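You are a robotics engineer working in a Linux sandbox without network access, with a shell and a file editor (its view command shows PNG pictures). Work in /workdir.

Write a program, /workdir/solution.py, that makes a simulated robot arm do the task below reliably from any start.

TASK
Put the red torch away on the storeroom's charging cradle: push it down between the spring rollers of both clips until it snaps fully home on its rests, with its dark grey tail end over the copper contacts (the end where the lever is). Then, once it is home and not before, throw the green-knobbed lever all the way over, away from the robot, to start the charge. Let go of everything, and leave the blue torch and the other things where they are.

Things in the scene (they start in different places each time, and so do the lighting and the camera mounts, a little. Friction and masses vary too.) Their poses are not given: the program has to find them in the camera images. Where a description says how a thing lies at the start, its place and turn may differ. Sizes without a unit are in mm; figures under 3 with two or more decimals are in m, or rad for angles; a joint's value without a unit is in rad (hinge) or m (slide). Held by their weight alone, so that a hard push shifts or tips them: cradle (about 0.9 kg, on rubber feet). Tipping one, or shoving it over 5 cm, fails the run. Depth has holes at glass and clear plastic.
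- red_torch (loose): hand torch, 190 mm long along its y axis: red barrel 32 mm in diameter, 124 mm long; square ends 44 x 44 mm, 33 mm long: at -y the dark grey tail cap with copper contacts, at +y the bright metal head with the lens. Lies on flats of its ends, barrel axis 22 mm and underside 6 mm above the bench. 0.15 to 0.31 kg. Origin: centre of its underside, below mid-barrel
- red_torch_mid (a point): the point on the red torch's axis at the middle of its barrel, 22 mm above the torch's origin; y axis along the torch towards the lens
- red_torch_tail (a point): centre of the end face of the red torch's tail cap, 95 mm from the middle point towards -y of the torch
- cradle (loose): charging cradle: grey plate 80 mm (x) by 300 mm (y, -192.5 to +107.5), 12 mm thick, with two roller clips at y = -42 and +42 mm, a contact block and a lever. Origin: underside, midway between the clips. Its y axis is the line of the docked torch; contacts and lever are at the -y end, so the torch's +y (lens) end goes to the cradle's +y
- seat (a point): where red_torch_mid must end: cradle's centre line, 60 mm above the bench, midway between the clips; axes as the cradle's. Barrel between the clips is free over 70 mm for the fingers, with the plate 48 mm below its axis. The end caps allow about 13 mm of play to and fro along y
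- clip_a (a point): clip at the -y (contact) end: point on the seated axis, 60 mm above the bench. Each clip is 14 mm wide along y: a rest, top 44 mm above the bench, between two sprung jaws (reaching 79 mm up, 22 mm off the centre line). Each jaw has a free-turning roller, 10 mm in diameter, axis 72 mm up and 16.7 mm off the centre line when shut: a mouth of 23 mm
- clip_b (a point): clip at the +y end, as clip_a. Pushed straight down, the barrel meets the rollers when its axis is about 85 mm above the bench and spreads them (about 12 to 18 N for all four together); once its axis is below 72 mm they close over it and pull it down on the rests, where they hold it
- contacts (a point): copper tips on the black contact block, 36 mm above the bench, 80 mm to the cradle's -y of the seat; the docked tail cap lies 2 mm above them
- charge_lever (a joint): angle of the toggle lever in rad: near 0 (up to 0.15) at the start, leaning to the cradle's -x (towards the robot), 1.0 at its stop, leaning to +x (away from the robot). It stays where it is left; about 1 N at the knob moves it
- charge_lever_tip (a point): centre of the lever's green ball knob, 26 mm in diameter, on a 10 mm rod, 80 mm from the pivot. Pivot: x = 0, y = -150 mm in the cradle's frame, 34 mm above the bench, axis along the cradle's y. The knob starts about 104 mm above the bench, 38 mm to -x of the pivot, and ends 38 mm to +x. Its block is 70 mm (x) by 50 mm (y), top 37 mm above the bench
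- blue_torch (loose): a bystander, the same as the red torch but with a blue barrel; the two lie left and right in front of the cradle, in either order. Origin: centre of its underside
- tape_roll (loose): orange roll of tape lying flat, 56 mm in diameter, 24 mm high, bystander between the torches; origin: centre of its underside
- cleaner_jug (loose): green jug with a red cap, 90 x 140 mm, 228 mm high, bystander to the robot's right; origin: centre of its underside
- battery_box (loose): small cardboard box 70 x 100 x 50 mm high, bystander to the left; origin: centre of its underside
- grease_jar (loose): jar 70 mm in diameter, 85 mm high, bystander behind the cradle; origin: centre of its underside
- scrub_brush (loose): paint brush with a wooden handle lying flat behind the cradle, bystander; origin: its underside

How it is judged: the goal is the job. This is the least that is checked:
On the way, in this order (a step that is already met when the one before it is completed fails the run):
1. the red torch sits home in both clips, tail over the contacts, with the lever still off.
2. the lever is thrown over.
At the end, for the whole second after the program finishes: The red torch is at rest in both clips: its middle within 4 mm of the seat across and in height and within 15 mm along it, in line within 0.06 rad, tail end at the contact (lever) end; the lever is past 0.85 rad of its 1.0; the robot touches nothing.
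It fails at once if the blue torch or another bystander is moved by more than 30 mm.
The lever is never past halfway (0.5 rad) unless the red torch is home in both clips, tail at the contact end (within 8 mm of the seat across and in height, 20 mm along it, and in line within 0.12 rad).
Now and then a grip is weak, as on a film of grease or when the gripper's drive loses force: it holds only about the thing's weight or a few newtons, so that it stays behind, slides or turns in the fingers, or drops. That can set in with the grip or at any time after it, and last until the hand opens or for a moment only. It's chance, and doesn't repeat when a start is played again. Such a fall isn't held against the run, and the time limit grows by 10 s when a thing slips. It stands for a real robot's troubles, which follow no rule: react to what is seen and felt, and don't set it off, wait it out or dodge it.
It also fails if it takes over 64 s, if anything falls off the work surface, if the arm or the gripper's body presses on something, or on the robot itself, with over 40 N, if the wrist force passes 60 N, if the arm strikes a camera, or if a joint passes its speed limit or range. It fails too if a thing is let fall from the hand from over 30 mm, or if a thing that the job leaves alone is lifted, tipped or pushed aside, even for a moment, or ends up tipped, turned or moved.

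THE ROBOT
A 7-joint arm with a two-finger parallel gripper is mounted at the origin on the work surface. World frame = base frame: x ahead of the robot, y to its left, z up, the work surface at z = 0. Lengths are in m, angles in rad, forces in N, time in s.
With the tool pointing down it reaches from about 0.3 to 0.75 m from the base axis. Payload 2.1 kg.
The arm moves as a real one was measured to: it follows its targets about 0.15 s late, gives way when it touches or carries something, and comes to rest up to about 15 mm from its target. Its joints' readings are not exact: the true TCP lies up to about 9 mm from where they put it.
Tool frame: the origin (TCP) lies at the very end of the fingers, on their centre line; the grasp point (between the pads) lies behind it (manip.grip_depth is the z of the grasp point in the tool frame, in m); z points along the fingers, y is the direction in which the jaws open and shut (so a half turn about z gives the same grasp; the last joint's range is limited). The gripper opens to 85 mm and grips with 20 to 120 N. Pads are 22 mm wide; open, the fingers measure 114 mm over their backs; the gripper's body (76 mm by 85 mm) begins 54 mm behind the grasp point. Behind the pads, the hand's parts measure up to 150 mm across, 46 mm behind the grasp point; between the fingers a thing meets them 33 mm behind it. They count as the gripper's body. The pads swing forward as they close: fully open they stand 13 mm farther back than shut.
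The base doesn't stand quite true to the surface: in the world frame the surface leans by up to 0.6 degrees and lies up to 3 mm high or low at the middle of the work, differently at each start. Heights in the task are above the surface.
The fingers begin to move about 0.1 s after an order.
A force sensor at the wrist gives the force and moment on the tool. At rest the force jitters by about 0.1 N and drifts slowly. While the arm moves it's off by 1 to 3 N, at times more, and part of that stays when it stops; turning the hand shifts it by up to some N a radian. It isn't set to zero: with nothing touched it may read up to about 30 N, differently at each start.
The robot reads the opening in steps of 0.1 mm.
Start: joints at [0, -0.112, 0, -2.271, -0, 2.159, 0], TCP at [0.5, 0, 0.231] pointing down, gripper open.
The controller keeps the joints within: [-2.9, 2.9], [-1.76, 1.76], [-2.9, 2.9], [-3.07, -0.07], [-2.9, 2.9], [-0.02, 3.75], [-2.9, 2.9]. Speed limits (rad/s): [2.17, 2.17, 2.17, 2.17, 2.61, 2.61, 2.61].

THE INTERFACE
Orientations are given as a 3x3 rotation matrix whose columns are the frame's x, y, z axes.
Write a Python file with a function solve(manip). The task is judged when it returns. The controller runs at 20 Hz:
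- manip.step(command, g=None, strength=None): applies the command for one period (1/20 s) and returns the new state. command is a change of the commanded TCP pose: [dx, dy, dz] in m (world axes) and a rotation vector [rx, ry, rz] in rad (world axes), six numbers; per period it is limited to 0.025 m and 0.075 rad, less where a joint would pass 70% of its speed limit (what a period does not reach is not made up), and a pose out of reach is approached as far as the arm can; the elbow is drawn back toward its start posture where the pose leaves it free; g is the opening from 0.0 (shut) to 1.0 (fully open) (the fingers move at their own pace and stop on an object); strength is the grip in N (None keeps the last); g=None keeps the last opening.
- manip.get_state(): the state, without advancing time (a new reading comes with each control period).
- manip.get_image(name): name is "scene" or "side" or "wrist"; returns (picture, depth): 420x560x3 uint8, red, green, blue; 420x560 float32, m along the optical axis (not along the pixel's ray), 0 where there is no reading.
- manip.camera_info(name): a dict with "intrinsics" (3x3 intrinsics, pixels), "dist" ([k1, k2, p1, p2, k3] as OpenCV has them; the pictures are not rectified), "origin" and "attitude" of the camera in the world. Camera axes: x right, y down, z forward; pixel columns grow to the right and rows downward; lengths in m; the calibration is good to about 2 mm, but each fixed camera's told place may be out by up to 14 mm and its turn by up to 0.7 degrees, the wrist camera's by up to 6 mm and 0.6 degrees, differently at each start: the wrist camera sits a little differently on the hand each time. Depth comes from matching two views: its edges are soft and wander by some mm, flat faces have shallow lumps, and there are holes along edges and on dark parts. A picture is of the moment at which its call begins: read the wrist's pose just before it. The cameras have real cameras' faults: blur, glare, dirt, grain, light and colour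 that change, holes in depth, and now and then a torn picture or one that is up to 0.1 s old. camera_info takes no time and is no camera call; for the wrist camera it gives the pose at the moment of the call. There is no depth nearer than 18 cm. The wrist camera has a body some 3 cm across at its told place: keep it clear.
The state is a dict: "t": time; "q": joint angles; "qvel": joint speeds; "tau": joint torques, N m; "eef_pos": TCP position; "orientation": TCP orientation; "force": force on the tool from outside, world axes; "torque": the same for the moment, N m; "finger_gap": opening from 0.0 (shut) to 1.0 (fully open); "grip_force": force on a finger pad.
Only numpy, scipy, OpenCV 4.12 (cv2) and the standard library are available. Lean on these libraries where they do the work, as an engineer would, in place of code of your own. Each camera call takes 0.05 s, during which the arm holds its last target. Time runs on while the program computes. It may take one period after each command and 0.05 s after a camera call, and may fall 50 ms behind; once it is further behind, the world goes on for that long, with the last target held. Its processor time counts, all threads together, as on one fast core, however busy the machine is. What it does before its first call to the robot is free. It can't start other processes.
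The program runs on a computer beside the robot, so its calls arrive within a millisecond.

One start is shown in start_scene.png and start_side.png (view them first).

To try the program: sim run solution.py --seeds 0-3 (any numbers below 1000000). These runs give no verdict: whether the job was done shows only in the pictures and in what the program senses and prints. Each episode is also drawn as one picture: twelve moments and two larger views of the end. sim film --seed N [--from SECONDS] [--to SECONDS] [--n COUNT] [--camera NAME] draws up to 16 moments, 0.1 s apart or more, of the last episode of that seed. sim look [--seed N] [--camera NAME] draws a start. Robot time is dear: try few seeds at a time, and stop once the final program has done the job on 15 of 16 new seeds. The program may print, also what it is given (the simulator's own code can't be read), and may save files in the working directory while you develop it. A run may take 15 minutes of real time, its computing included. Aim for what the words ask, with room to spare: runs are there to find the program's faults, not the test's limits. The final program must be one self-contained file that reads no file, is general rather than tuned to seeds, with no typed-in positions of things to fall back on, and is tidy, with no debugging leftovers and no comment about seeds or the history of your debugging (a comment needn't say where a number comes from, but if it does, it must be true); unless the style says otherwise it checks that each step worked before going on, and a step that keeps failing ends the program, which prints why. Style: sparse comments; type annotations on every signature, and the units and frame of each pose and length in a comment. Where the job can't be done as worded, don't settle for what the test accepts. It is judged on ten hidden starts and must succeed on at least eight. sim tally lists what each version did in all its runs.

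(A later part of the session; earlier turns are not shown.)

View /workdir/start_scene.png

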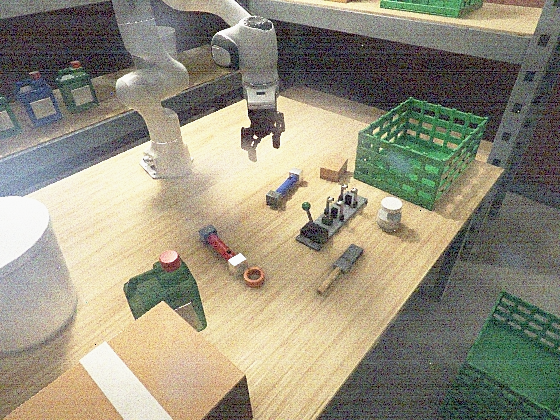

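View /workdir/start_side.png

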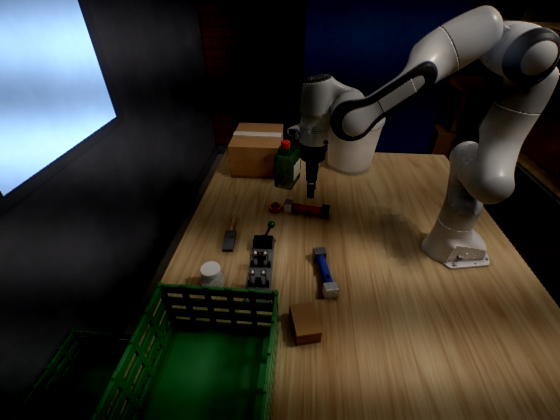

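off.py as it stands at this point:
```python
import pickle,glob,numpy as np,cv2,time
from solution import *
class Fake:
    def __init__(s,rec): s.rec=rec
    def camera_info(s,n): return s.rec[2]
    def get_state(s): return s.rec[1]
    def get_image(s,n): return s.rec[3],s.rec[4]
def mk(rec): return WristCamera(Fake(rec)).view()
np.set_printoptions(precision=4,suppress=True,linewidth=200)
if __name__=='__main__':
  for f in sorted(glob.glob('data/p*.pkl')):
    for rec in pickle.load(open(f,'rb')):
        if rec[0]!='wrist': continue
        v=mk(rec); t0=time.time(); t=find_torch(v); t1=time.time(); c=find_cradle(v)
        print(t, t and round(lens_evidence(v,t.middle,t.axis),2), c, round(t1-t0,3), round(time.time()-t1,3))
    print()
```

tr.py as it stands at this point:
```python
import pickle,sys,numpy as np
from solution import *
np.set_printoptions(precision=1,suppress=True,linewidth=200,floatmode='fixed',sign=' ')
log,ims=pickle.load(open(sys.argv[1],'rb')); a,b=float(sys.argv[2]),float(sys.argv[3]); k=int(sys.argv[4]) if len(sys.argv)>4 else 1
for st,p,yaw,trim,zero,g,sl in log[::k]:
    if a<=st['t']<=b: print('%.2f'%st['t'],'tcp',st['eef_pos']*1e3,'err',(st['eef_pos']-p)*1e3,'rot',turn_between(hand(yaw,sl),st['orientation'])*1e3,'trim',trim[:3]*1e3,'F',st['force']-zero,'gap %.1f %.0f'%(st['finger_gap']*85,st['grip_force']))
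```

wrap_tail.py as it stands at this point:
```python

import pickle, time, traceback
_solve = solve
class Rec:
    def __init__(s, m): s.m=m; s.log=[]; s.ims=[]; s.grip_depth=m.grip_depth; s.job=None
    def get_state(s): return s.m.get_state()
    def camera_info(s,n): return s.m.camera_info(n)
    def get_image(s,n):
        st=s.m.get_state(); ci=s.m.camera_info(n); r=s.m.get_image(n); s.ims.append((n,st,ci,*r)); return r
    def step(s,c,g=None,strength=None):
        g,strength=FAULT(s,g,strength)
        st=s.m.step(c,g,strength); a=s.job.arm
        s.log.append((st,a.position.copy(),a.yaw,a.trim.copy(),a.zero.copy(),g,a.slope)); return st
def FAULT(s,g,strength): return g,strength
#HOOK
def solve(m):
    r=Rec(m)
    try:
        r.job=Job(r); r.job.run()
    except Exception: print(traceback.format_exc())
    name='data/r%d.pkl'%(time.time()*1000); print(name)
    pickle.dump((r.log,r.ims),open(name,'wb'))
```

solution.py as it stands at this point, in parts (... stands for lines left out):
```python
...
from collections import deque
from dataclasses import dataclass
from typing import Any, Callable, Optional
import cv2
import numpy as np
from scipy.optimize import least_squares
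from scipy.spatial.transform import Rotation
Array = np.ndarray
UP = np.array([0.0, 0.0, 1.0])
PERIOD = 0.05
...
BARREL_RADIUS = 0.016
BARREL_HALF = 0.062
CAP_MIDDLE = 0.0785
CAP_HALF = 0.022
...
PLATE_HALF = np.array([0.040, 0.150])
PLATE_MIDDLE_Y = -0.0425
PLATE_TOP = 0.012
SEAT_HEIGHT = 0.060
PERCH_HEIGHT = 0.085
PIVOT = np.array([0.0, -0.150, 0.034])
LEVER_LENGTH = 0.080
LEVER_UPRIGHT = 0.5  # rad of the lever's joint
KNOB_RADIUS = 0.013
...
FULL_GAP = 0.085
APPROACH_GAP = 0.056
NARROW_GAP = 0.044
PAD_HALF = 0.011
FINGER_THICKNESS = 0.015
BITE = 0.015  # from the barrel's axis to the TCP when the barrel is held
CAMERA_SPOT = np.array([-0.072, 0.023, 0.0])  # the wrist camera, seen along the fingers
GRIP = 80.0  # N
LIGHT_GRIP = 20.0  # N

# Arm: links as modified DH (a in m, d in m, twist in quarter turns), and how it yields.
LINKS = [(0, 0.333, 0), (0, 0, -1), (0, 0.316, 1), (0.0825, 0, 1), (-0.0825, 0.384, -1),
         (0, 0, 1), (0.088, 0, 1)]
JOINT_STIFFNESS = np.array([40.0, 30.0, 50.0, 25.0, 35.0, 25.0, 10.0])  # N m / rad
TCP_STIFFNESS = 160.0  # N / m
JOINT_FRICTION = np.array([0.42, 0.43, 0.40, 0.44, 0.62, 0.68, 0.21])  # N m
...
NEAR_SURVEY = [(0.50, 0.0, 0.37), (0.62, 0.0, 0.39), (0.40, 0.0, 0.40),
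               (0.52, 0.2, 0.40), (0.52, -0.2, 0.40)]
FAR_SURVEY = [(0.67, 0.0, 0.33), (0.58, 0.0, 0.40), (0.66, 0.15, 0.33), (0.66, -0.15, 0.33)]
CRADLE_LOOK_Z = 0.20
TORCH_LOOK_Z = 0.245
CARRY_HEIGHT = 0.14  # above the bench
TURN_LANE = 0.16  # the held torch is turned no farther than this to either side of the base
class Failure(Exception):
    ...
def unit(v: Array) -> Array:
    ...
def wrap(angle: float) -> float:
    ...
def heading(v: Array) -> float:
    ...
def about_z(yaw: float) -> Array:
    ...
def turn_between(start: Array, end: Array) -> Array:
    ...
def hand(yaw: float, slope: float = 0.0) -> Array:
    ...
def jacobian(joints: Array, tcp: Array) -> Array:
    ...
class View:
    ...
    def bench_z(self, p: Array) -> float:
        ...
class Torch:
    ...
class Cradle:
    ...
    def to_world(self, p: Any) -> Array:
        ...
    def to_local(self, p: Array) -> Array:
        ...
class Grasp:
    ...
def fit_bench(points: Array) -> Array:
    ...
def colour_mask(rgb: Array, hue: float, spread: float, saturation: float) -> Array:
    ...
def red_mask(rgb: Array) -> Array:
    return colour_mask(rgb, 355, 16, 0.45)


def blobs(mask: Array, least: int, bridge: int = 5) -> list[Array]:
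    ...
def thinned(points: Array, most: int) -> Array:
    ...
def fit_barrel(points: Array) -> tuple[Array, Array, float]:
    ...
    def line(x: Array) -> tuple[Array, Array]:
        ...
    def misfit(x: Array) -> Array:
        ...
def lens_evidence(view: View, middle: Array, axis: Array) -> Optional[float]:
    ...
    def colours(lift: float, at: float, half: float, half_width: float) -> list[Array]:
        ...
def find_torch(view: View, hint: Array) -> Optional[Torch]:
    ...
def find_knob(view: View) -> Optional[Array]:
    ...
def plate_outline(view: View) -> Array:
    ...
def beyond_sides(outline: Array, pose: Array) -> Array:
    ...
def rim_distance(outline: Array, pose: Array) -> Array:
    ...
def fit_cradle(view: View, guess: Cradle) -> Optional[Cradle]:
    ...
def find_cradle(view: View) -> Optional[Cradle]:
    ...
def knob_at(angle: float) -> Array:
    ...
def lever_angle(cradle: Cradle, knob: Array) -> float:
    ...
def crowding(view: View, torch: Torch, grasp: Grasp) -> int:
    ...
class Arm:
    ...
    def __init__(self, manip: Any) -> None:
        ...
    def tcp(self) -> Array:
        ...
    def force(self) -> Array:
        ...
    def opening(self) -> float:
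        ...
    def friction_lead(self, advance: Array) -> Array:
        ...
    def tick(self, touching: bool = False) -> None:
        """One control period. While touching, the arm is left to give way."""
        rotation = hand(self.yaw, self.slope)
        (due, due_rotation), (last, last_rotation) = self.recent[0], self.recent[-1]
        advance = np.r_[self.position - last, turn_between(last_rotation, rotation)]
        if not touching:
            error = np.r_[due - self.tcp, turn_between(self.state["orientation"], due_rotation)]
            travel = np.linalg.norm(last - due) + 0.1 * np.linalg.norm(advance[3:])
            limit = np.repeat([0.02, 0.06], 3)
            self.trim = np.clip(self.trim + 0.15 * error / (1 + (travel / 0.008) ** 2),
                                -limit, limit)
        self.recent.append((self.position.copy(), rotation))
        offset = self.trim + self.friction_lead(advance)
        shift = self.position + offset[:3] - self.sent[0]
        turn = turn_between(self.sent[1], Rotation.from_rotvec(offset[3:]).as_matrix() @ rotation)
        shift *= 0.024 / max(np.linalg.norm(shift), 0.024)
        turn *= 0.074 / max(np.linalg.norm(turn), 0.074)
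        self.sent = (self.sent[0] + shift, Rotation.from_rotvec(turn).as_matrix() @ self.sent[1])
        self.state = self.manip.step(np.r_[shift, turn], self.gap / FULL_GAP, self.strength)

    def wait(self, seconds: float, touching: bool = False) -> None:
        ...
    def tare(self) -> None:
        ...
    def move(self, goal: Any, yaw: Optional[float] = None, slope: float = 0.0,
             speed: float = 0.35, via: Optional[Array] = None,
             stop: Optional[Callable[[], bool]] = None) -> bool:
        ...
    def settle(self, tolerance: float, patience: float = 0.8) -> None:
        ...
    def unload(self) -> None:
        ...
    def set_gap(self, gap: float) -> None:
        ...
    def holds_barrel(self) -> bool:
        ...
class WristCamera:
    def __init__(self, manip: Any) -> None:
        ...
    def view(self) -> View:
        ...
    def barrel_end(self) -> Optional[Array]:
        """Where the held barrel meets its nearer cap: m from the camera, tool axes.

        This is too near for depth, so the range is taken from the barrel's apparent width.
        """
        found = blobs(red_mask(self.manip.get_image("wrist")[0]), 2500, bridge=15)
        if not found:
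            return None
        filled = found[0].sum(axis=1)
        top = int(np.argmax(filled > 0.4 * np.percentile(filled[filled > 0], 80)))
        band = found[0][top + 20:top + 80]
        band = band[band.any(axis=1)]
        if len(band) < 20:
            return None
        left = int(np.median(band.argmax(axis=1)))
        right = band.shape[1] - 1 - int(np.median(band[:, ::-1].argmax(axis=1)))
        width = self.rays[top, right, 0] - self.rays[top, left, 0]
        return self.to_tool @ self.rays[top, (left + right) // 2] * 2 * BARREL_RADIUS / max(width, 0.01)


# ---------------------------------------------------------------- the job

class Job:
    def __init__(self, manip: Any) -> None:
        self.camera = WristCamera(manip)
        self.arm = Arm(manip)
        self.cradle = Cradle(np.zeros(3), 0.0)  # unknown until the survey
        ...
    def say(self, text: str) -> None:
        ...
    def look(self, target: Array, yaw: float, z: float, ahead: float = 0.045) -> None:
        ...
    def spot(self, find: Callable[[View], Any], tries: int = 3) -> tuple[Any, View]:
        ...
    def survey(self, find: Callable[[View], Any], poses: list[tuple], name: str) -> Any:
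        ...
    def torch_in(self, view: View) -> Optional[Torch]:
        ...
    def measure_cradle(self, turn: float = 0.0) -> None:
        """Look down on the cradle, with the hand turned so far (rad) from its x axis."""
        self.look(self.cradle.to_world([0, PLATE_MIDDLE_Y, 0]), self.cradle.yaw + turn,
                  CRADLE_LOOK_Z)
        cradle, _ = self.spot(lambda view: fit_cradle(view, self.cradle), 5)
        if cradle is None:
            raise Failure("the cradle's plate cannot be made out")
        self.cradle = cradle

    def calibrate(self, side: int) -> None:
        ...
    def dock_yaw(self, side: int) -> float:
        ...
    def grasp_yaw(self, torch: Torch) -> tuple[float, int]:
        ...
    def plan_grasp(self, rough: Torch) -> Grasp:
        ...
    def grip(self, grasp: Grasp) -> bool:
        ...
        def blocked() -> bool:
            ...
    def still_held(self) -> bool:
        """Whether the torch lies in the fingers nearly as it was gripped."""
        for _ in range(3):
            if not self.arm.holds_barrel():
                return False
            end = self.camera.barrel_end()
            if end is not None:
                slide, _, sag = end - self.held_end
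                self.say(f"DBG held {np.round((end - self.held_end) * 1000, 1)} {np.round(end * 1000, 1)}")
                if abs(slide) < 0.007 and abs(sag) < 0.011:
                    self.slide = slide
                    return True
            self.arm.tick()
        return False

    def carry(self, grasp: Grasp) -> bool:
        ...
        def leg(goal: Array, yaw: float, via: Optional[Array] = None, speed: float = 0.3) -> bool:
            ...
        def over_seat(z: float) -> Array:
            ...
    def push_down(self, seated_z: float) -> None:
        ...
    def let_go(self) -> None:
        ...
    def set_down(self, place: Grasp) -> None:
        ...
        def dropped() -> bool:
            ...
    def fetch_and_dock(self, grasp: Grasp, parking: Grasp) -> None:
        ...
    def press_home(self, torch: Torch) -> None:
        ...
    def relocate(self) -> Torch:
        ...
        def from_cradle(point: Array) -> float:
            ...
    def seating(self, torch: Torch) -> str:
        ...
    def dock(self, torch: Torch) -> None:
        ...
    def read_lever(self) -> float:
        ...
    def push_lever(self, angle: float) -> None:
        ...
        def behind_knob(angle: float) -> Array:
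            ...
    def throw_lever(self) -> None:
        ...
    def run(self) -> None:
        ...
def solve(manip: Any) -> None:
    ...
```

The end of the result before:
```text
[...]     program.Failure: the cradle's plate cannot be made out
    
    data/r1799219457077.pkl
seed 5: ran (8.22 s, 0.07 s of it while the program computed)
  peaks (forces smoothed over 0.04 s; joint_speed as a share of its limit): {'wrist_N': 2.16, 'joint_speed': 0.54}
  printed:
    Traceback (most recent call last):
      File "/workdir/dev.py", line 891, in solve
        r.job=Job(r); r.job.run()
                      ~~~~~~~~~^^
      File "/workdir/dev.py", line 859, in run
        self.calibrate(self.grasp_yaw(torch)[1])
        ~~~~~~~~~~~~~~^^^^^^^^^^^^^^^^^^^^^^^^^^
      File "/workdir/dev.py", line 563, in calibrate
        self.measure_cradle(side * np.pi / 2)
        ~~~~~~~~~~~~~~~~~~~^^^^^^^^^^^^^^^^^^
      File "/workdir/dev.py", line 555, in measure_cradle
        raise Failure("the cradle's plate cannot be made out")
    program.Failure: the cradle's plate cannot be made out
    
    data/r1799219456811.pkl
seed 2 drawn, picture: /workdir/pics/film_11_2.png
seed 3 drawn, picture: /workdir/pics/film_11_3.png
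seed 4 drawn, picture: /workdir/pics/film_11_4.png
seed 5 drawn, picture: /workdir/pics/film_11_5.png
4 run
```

```bash
cd /workdir; ls data; cat > v1.py <<'E'
from off import *
I=[]
for f in sorted(glob.glob('data/r*.pkl')):
    log,ims=pickle.load(open(f,'rb'))
    for rec in ims[2:4]:
        v=mk(rec); im=rec[3][...,::-1].copy(); c=cv2.applyColorMap(np.clip((np.nan_to_num(v.height)+.005)/.03*255,0,255).astype(np.uint8),cv2.COLORMAP_TURBO); c[rec[4]==0]=0
        I+=[im,c]
cv2.imwrite('pics/a.png',cv2.resize(np.vstack([np.hstack(I[i:i+4]) for i in range(0,len(I),4)]),None,fx=.75,fy=.75))
E
python3 v1.py; sim film --seed 3 --from 12 --to 19 --n 8 --camera wrist
```

View /workdir/pics/a.png

```text
ident.pk
p1799218386730.pkl
p1799218387958.pkl
p1799218389977.pkl
p1799218390219.pkl
r1799219455126.pkl
r1799219456811.pkl
r1799219457077.pkl
picture: /workdir/pics/part_0_3.png
```

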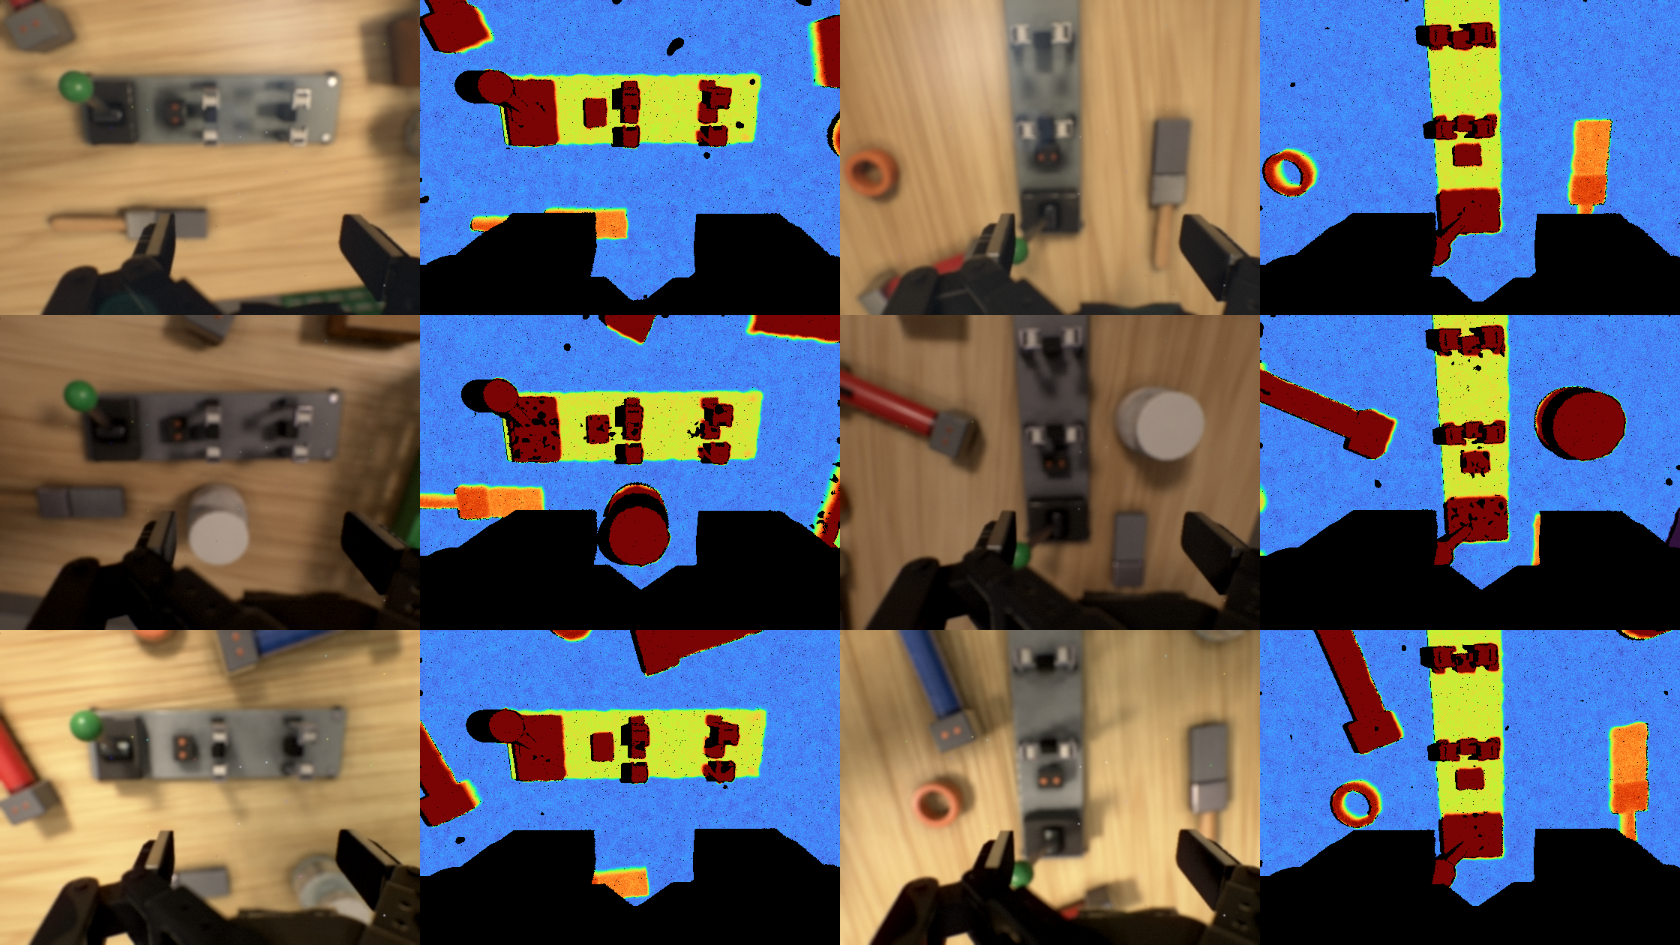

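View /workdir/pics/part_0_3.png

```bash
cd /workdir; cat > v2.py <<'E'
from off import *
import sys
I=[]
for f in sys.argv[1:]:
    log,ims=pickle.load(open(f,'rb')); cam=WristCamera(Fake(ims[0])); row=[]
    for rec in ims:
        if not .3<rec[1]['finger_gap']<.4: continue
        cam.manip=Fake(rec); print(round(rec[1]['t'],1),cam.barrel_end()*1e3)
        im=rec[3][...,::-1].copy(); m=red_mask(rec[3]).astype(np.uint8); cs,_=cv2.findContours(m,cv2.RETR_LIST,cv2.CHAIN_APPROX_NONE); cv2.drawContours(im,cs,-1,(0,255,0),1); row.append(im[20:330,220:480])
    print(); I.append(np.hstack((row+[row[0]*0]*6)[:6]))
cv2.imwrite('pics/a.png',np.vstack(I))
E
python3 v2.py old/r*.pkl
```

View /workdir/pics/a.png

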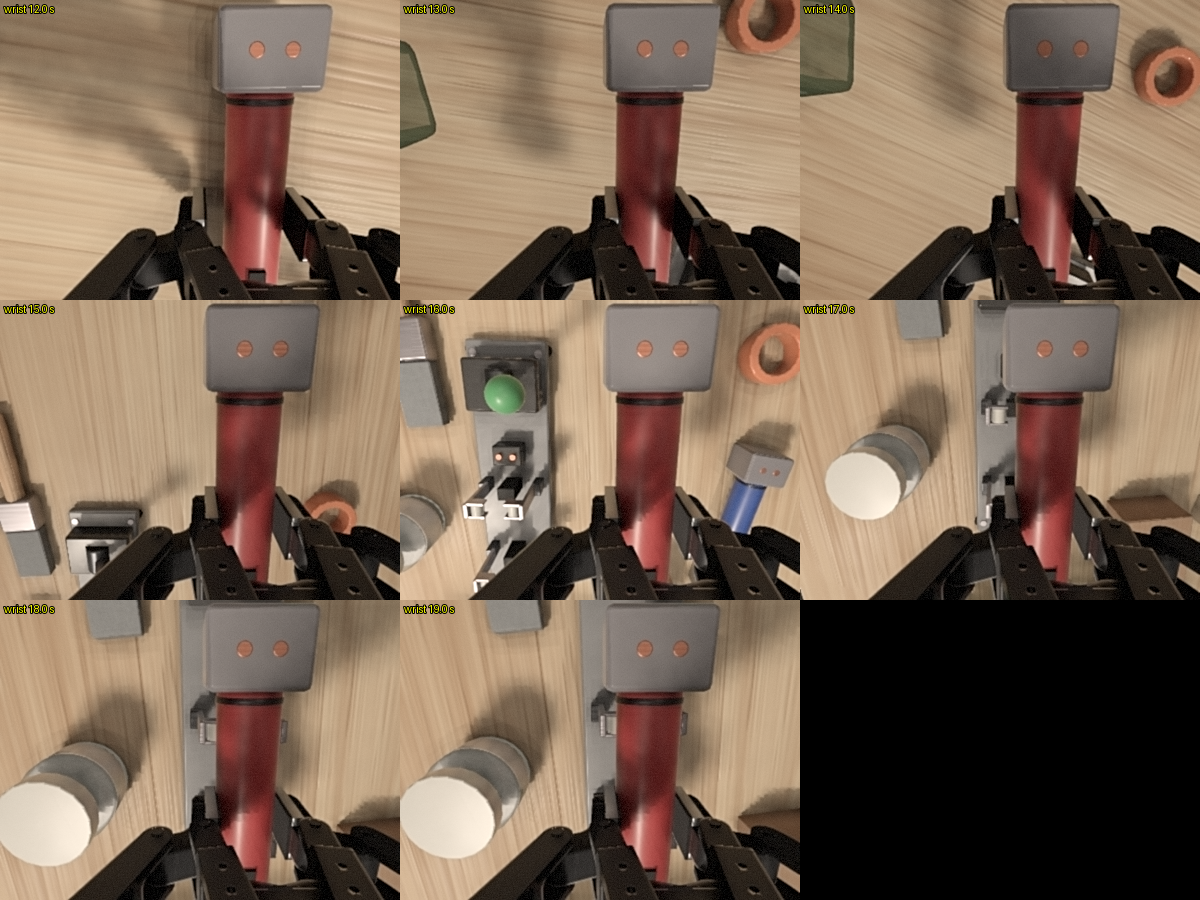

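```text
13.6 [ 27.7844 -30.4544 153.1189]
14.6 [ 25.1353 -27.5706 140.614 ]
15.2 [ 25.4339 -28.2787 142.2836]
17.9 [ 25.1353 -27.5706 140.614 ]
20.2 [ 31.3976 -36.731  173.0244]

14.6 [ 16.3391 -23.1595 148.7317]
15.6 [ 15.0396 -21.9673 143.6921]
17.6 [ 15.401  -21.9666 143.5879]
21.0 [ 16.1425 -22.4956 146.9431]
23.9 [ 15.052  -21.6944 137.0148]
```

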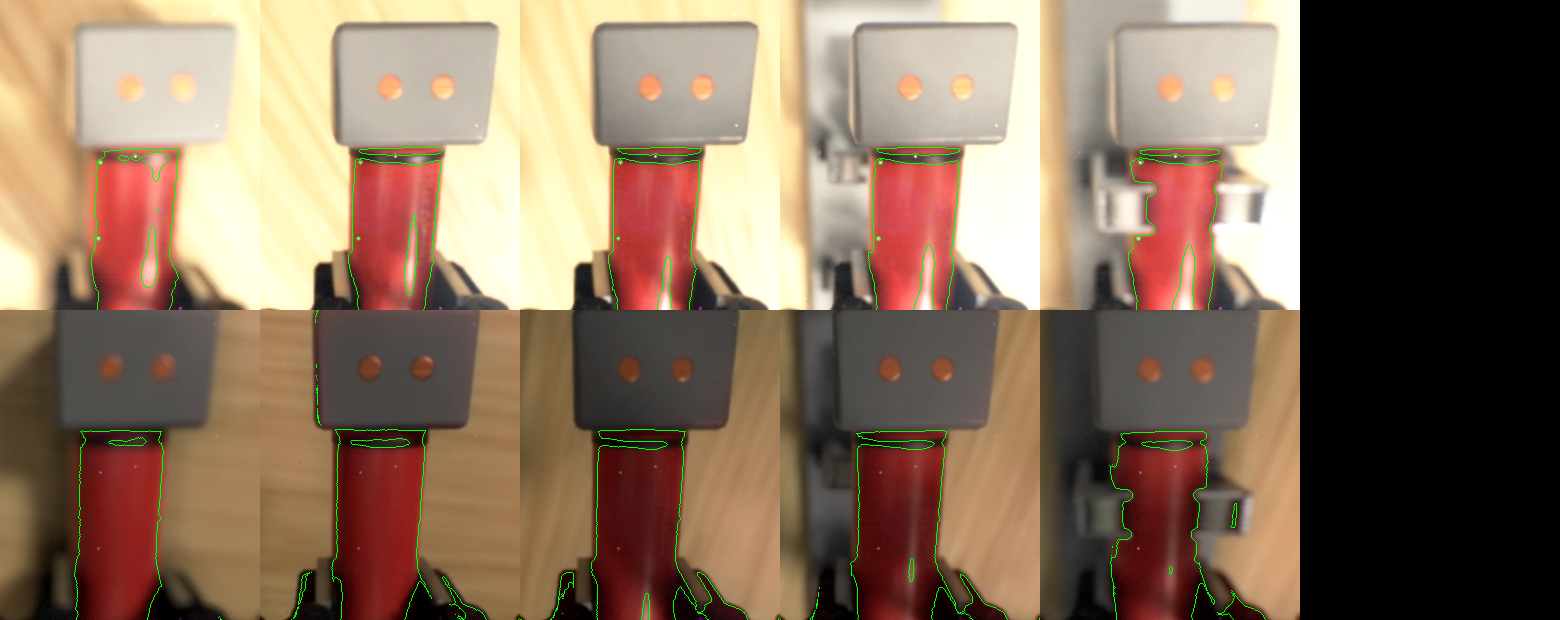

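```bash
cd /workdir; python3 - <<'E'
s=open('solution.py').read()
a=s.index('        found = blobs(red_mask(self.manip.get_image("wrist")[0]), 2500'); b=s.index('# ---------------------------------------------------------------- the job')
s=s[:a]+'''        rgb = self.manip.get_image("wrist")[0]
        found = blobs(red_mask(rgb), 2500, bridge=15)
        if not found:
            return None
        filled = found[0].sum(axis=1)
        top = int(np.argmax(filled > 0.3 * np.percentile(filled[filled > 0], 80)))
        rows = slice(top + 20, top + 65)
        columns = np.flatnonzero(found[0][rows].sum(axis=0) > 22)
        if len(columns) < 30 or columns[0] < 10 or columns[-1] > rgb.shape[1] - 11:
            return None
        profile = ((rgb[rows] / 255.0) ** 2).mean(axis=0)
        edges = [soft_edge(profile, column) for column in (columns[0], columns[-1])]
        left, right = np.interp(edges, np.arange(rgb.shape[1]), self.rays[top, :, 0])
        ray = np.array([(left + right) / 2, self.rays[top, columns[0], 1], 1.0])
        return self.to_tool @ ray * 2 * BARREL_RADIUS / (right - left)


'''+s[b:]
s=s.replace('''    return colour_mask(rgb, 355, 16, 0.45)
''','''    """Red pixels, without the colour noise of dark things."""
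    mask = colour_mask(rgb, 355, 16, 0.45)
    if not mask.any():
        return mask
    redness = cv2.blur(rgb[..., 0].astype(np.float32) - rgb[..., 1], (3, 3))
    return mask & (redness > 0.25 * np.percentile(redness[mask], 90))


def soft_edge(profile: Array, near: int) -> float:
    """Column at which a blurred row of colours is halfway through its change."""
    window = profile[near - 10:near + 11]
    change = window[-1] - window[0]
    passed = np.clip((window - window[0]) @ change / (change @ change + 1e-9), 0, 1)
    return near + 10.5 - float(passed.sum())
''')
s=s.replace('''        self.look(self.cradle.to_world([0, PLATE_MIDDLE_Y, 0]), self.cradle.yaw + turn,
                  CRADLE_LOOK_Z)
''','''        target = self.cradle.to_world([0, 0.0 if turn else PLATE_MIDDLE_Y, 0])
        self.look(target, self.cradle.yaw + turn, CRADLE_LOOK_Z, 0.055 if turn else 0.04)
''').replace("abs(sag) < 0.011","abs(sag) < 0.013")
open('solution.py','w').write(s)
t=open('wrap_tail.py').read()
t=t.replace("        g,strength=FAULT","        if s.m.get_state()['t']>63.3 and not s.saved: s.save()\n        g,strength=FAULT").replace("s.job=None","s.job=None; s.saved=False\n    def save(s):\n        s.saved=True; name='data/r%d.pkl'%(time.time()*1000); print(name); pickle.dump((s.log,s.ims),open(name,'wb'))")
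t=t[:t.index("    name='data/r%d.pkl'%(time.time()*1000); print(name)\n    pickle")]+"    r.save()\n"
t=t.replace("_solve = solve","np.set_printoptions(suppress=True,linewidth=200)")
open('wrap_tail.py','w').write(t)
E
python3 v2.py old/r*.pkl;  python3 tr.py data/r1799219455126.pkl 0 7 3
```

```text
13.6 [ 25.1528 -28.0504 138.542 ]
14.6 [ 23.5836 -26.1775 131.861 ]
15.2 [ 23.3717 -25.9118 130.6764]
17.9 [ 23.9689 -26.7127 134.0143]
20.2 [ 27.6943 -32.7853 152.5374]

14.6 [ 16.1284 -23.6383 146.6621]
15.6 [ 14.6198 -20.0345 132.9616]
17.6 [ 14.251  -19.9984 132.74  ]
21.0 [ 15.1953 -21.4527 138.1867]
23.9 [ 14.9615 -21.1084 136.0576]

0.05 tcp [499.7  -0.0 230.8] err [-0.0 -0.0 -2.2] rot [-0.0  1.2 -0.1] trim [ 0.0  0.0  0.0] F [ -0.3  -2.4 -10.1] gap 85.0 0
0.20 tcp [ 501.1    0.0  233.4] err [  1.3  -0.0 -27.4] rot [-0.0 -0.3 -0.0] trim [-0.0  0.0 -0.0] F [ -1.0  -2.5 -11.9] gap 85.0 0
0.35 tcp [ 505.4    0.0  257.3] err [  5.7  -0.0 -45.9] rot [ 0.0 -3.5 -0.0] trim [-0.1  0.0  0.0] F [ -0.8  -3.1 -12.3] gap 85.0 0
0.50 tcp [ 506.5    0.0  304.5] err [  6.7  -0.0 -36.0] rot [ -0.0 -13.0  -0.0] trim [-0.2  0.0  0.0] F [ 0.1 -3.1 -9.7] gap 85.0 0
0.65 tcp [502.5  -0.0 347.3] err [  2.6  -0.0 -14.9] rot [ -0.0 -19.5  -0.0] trim [-0.3  0.0 -0.1] F [-1.3 -1.7 -8.1] gap 85.0 0
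0.80 tcp [ 499.9    0.0  368.0] err [-0.1  0.0 -1.3] rot [ -0.0 -16.3  -0.0] trim [-0.4  0.0 -0.7] F [-0.2 -2.6 -8.3] gap 85.0 0
0.95 tcp [498.0  -0.0 372.0] err [-2.0 -0.0  2.0] rot [-0.0 -9.1 -0.0] trim [-0.2  0.0 -2.3] F [-0.3 -2.5 -9.4] gap 85.0 0
1.10 tcp [ 497.3    0.0  370.3] err [-2.7  0.0  0.3] rot [ 0.0 -3.2  0.0] trim [ 0.9  0.0 -3.1] F [-0.3 -2.8 -9.6] gap 85.0 0
1.25 tcp [ 498.4    0.0  368.5] err [-1.6  0.0 -1.5] rot [ 0.0  0.4 -0.0] trim [ 2.0  0.0 -3.0] F [-0.4 -2.4 -9.8] gap 85.0 0
1.52 tcp [500.0  -0.0 368.7] err [-0.4 -0.0  2.3] rot [-0.0  1.9 -0.0] trim [ 2.2  0.0 -2.4] F [ 0.0 -2.4 -9.7] gap 85.0 0
1.67 tcp [ 499.8    0.0  363.8] err [-5.1  0.0  6.2] rot [  0.0  10.0   0.0] trim [ 2.3  0.0 -1.9] F [-1.4 -2.6 -9.6] gap 85.0 0
1.82 tcp [505.7  -0.0 352.5] err [-13.9  -0.0   5.0] rot [-0.0 14.1  0.0] trim [ 2.3  0.0 -1.4] F [ -0.3  -2.1 -10.9] gap 85.0 0
1.97 tcp [520.3  -0.0 343.3] err [-27.9  -0.0   4.5] rot [ 0.0  4.8 -0.1] trim [ 2.3  0.0 -1.2] F [ -1.0  -2.0 -10.0] gap 85.0 0
2.12 tcp [546.1  -0.0 336.6] err [-42.3  -0.0   3.5] rot [ 0.1 -7.4 -0.1] trim [ 2.3  0.0 -1.1] F [ -1.4  -2.1 -10.6] gap 85.0 0
2.27 tcp [ 584.2    0.0  331.8] err [-47.1   0.0   1.2] rot [ -0.0 -17.2   0.0] trim [ 2.3  0.0 -1.0] F [  0.1  -2.9 -10.1] gap 85.0 0
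2.42 tcp [ 627.4    0.0  327.9] err [-35.5   0.0  -2.1] rot [  0.0 -21.9   0.0] trim [ 2.4  0.0 -1.0] F [-1.0 -1.9 -9.7] gap 85.0 0
2.57 tcp [660.6  -0.0 324.1] err [-9.4 -0.0 -5.9] rot [  0.0 -14.2  -0.1] trim [ 2.6  0.0 -0.8] F [ 1.3 -2.9 -9.3] gap 85.0 0
2.72 tcp [ 673.0    0.0  322.3] err [ 3.0  0.0 -7.7] rot [ 0.0  1.0  0.1] trim [ 2.8  0.0  1.9] F [  0.5  -2.6 -10.7] gap 85.0 0
2.92 tcp [672.9  -0.0 330.3] err [ 2.5 -0.4  1.2] rot [-0.0  9.4  0.9] trim [ 1.2  0.0  4.7] F [-0.3 -2.3 -9.8] gap 85.0 0
3.07 tcp [ 673.2    0.4  331.8] err [-3.3 -4.9 15.4] rot [ 0.0  8.6  8.7] trim [ 0.3  0.0  4.3] F [-0.6 -3.1 -9.8] gap 85.0 0
3.22 tcp [ 677.0    6.2  322.1] err [-10.8  -8.1  28.7] rot [  0.2   9.5  19.6] trim [ 0.1  0.0  4.1] F [-0.9 -4.2 -8.8] gap 85.0 0
3.37 tcp [ 686.8   17.6  296.1] err [-14.6  -7.8  31.1] rot [  0.7  11.5  29.8] trim [ 0.1 -0.0  3.9] F [-0.6 -3.2 -9.0] gap 85.0 0
3.52 tcp [ 698.7   29.4  262.8] err [-16.5  -7.1  26.2] rot [  0.6  12.9  33.4] trim [ 0.2 -0.1  3.9] F [ 0.7 -1.6 -9.7] gap 85.0 0
3.67 tcp [ 710.8   40.2  233.6] err [-15.6  -5.3  20.1] rot [  0.5  11.8  30.1] trim [ 0.3 -0.2  4.0] F [-0.4 -3.8 -9.9] gap 85.0 0
3.82 tcp [ 721.7   48.8  211.5] err [-10.7  -1.7  10.6] rot [  0.6  10.1  19.4] trim [ 0.5 -0.4  4.1] F [-0.5 -2.0 -9.9] gap 85.0 0
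3.97 tcp [ 729.3   52.8  199.4] err [-3.6  2.0 -0.6] rot [ 0.6  8.8  5.3] trim [ 1.4 -1.0  4.5] F [  0.0  -2.3 -11.1] gap 85.0 0
4.12 tcp [ 733.5   53.2  200.1] err [ 0.6  2.4  0.1] rot [ 1.0  2.0 -1.0] trim [ 2.2 -2.0  5.1] F [-0.5 -3.3 -9.8] gap 85.0 0
4.27 tcp [ 735.6   53.2  203.2] err [ 2.7  2.4  3.2] rot [ 1.3 -4.5 -2.9] trim [ 1.5 -3.1  4.5] F [-0.0 -2.6 -9.4] gap 85.0 0
4.47 tcp [ 735.7   51.9  203.1] err [ 3.0  2.1  3.1] rot [ 0.1 -4.5 26.7] trim [ 0.3 -4.0  3.1] F [-0.2 -1.9 -9.7] gap 85.0 0
4.62 tcp [ 735.2   47.4  201.9] err [ 3.1  0.3  1.9] rot [-2.5 -2.1 82.5] trim [-0.6 -4.0  2.1] F [ 0.1 -3.2 -9.1] gap 85.0 0
4.77 tcp [ 733.9   42.0  199.7] err [ 2.6 -0.9 -0.3] rot [ -6.1   2.9 141.8] trim [-1.1 -3.2  1.9] F [  0.1  -2.5 -10.2] gap 85.0 0
4.92 tcp [ 733.4   38.6  198.7] err [ 3.0  0.8 -1.3] rot [ -2.6   5.0 190.0] trim [-1.4 -2.4  2.0] F [ -0.6  -3.3 -10.5] gap 85.0 0
5.07 tcp [ 732.2   33.8  198.6] err [ 3.0  1.8 -1.4] rot [   1.1    7.0  221.6] trim [-1.7 -1.8  2.2] F [ -1.0  -3.4 -10.6] gap 85.0 0
5.22 tcp [ 730.3   28.7  199.1] err [ 2.3  2.8 -0.9] rot [   1.8    8.9  237.0] trim [-1.9 -1.3  2.3] F [ -1.1  -3.6 -11.0] gap 85.0 0
5.37 tcp [ 728.6   23.2  199.4] err [ 1.9  3.4 -0.6] rot [   1.0    9.3  236.2] trim [-2.0 -0.9  2.4] F [ -1.7  -2.5 -10.6] gap 85.0 0
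5.52 tcp [ 727.1   17.3  199.4] err [ 1.4  3.1 -0.6] rot [   0.1    8.9  219.2] trim [-2.1 -0.6  2.5] F [-2.9 -3.5 -9.5] gap 85.0 0
5.67 tcp [ 725.7   11.7  199.5] err [ 1.0  2.4 -0.5] rot [ -0.4   8.1 186.6] trim [-2.2 -0.1  2.6] F [ -1.7  -3.9 -10.7] gap 85.0 0
5.82 tcp [ 724.5    7.3  199.7] err [ 0.6  1.6 -0.3] rot [ -0.7   6.9 138.8] trim [-2.2  0.3  2.7] F [ -2.1  -3.5 -10.5] gap 85.0 0
5.97 tcp [ 723.6    4.2  199.7] err [ 0.1  0.7 -0.3] rot [-0.8  5.4 75.8] trim [-2.1  0.9  2.8] F [ -3.1  -3.0 -10.0] gap 85.0 0
6.12 tcp [ 723.0    2.8  199.9] err [-0.4 -0.2 -0.1] rot [-1.0  3.4  2.8] trim [-1.9  1.4  2.9] F [ -2.8  -3.2 -10.0] gap 85.0 0
6.27 tcp [ 722.9    2.7  200.1] err [-0.5 -0.3  0.1] rot [ -0.8   1.1 -31.3] trim [-1.7  1.6  2.9] F [ -2.1  -3.6 -10.0] gap 85.0 0
6.47 tcp [ 722.9    2.7  200.1] err [-0.5 -0.3  0.1] rot [ -0.5  -0.7 -35.8] trim [-1.5  1.8  2.9] F [ -2.4  -3.4 -10.0] gap 85.0 0
6.77 tcp [ 723.0    4.8  199.9] err [-0.3  1.8 -0.1] rot [  1.5  -1.2 -33.2] trim [-1.3  1.6  2.9] F [ -2.1  -3.1 -10.3] gap 85.0 0
```

```bash
cd /workdir; python3 - <<'E'
s=open('solution.py').read()
s=s.replace("0.1 * np.linalg.norm(advance[3:])","0.8 * np.linalg.norm(advance[3:])")
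s=s.replace('''                slide, _, sag = end - self.held_end
                self.say(f"DBG held {np.round((end - self.held_end) * 1000, 1)} {np.round(end * 1000, 1)}")
                if abs(slide) < 0.007 and abs(sag) < 0.013:''','''                slide = HELD_RANGE * (end[0] / end[2] - self.held_end[0] / self.held_end[2])
                self.say(f"DBG held {slide*1000:.1f} {np.round(end * 1000, 1)}")
                if abs(slide) < 0.007 and abs(end[2] - HELD_RANGE) < 0.016:''')
s=s.replace("GRIP = 80.0","HELD_RANGE = 0.133  # from the camera to the held barrel, along the fingers\nGRIP = 80.0",1)
open('solution.py','w').write(s)
E
mv data/r*.pkl old/; cat solution.py wrap_tail.py > dev.py; sim run dev.py --seeds 2-5
```

```text
seed 2: ran (39.7 s)
  peaks (forces smoothed over 0.04 s; joint_speed as a share of its limit): {'wrist_N': 21.32, 'joint_speed': 0.58}
  printed:
      6.7 s  cradle found; wrist camera out by [-5.4  1.3] mm
      6.7 s  DBG seat [-155.339 -244.125   20.613   -0.934   -0.357   -0.001]
     14.2 s  DBG held -0.4 [ 18.4 -25.4 132.4]
     16.5 s  DBG held -0.0 [ 18.4 -24.7 129.8]
     18.6 s  DBG held 1.1 [ 20.2 -26.2 134.9]
     19.4 s  DBG held 0.7 [ 19.7 -26.1 134.1]
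     20.2 s  DBG held 0.7 [ 19.8 -26.1 134.7]
     22.1 s  pushed down with up to 22 N DBG 0.0005105289301432642
     28.1 s  DBG seat [-1.429 -7.956 60.087  0.008  1.    -0.01 ]
     28.1 s  the torch is home
     34.9 s  DBG lever 1.1211617347407217
     38.0 s  the lever is at 0.96 rad
    Traceback (most recent call last):
      File "/workdir/dev.py", line 910, in solve
        r.job=Job(r); r.job.run()
                      ~~~~~~~~~^^
      File "/workdir/dev.py", line 880, in run
        raise Failure("the torch is no longer seen home in its clips")
    program.Failure: the torch is no longer seen home in its clips
    
    data/r1799219776107.pkl
seed 3: ran (34.37 s, 0.27 s of it while the program computed)
  peaks (forces smoothed over 0.04 s; joint_speed as a share of its limit): {'wrist_N': 22.67, 'joint_speed': 0.54}
  printed:
      6.8 s  cradle found; wrist camera out by [-0.8 -1.9] mm
      6.8 s  DBG seat [-134.152 -279.322   21.733    0.973    0.23     0.019]
     13.8 s  DBG held -0.7 [ 11.1 -24.4 135.9]
     15.3 s  DBG held -0.7 [ 11.1 -24.1 135.7]
     17.4 s  DBG held -0.3 [ 11.7 -24.7 139.4]
     18.2 s  DBG held -0.7 [ 11.2 -24.3 137.5]
     19.1 s  DBG held -0.3 [ 11.6 -24.8 137.8]
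     21.1 s  pushed down with up to 16 N DBG 0.000988376306258365
     24.9 s  DBG seat [-1.558 -3.651 59.95   0.006  1.    -0.018]
     24.9 s  the torch is home
     30.2 s  DBG lever 1.0075403749173553
     32.8 s  the lever is at 0.97 rad
     32.8 s  DBG seat [-1.499 -3.297 59.99   0.     1.    -0.018]
     32.8 s  done: the torch is home and the lever thrown
    data/r1799219758983.pkl
seed 4: ran (34.17 s, 0.12 s of it while the program computed)
  peaks (forces smoothed over 0.04 s; joint_speed as a share of its limit): {'wrist_N': 30.87, 'joint_speed': 0.62}
  printed:
      6.8 s  cradle found; wrist camera out by [-0.7 -0.2] mm
      6.8 s  DBG seat [ -11.455 -293.934   26.698   -0.93    -0.367    0.006]
     14.4 s  DBG held -0.3 [ 11.5 -23.8 133.2]
     16.6 s  DBG held -0.7 [ 11.2 -24.  133.6]
     18.2 s  DBG held -0.3 [ 12.5 -26.8 144. ]
     18.9 s  DBG held -0.3 [ 11.8 -24.1 136.1]
     19.8 s  DBG held -0.3 [ 11.7 -23.8 134.4]
     21.6 s  pushed down with up to 15 N DBG 0.002984592314832446
     25.2 s  DBG seat [-0.9   -6.635 60.23   0.004  1.    -0.017]
     25.2 s  the torch is home
     30.2 s  DBG lever 1.0150773224472576
     32.7 s  the lever is at 0.99 rad
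     32.7 s  DBG seat [-0.921 -6.423 60.262  0.     1.    -0.017]
     32.7 s  done: the torch is home and the lever thrown
    data/r1799219760719.pkl
seed 5: ran (32.46 s, 0.21 s of it while the program computed)
  peaks (forces smoothed over 0.04 s; joint_speed as a share of its limit): {'wrist_N': 25.78, 'joint_speed': 0.63}
  printed:
      6.8 s  cradle found; wrist camera out by [3.  1.4] mm
      6.8 s  DBG seat [-187.699   -9.162   18.955   -0.901    0.435   -0.005]
     13.5 s  DBG held -0.0 [  2.5 -24.9 133.7]
     14.8 s  DBG held -0.3 [  2.2 -24.7 132.1]
     15.9 s  DBG held -0.3 [  2.2 -25.8 135.9]
     16.7 s  DBG held -0.3 [  2.3 -25.8 139.3]
     17.1 s  DBG held -0.3 [  2.1 -24.5 127.5]
     18.9 s  pushed down with up to 23 N DBG 0.0028435315620933058
     22.6 s  DBG seat [-0.858  1.591 60.183  0.01   1.    -0.008]
     22.6 s  the torch is home
     28.1 s  DBG lever 1.043176080683455
     30.8 s  the lever is at 0.99 rad
     30.8 s  DBG seat [-0.79   1.353 60.152  0.005  1.    -0.009]
     30.8 s  done: the torch is home and the lever thrown
    data/r1799219762926.pkl
seed 2 drawn, picture: /workdir/pics/film_15_2.png
seed 3 drawn, picture: /workdir/pics/film_15_3.png
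seed 4 drawn, picture: /workdir/pics/film_15_4.png
seed 5 drawn, picture: /workdir/pics/film_15_5.png
4 run
```

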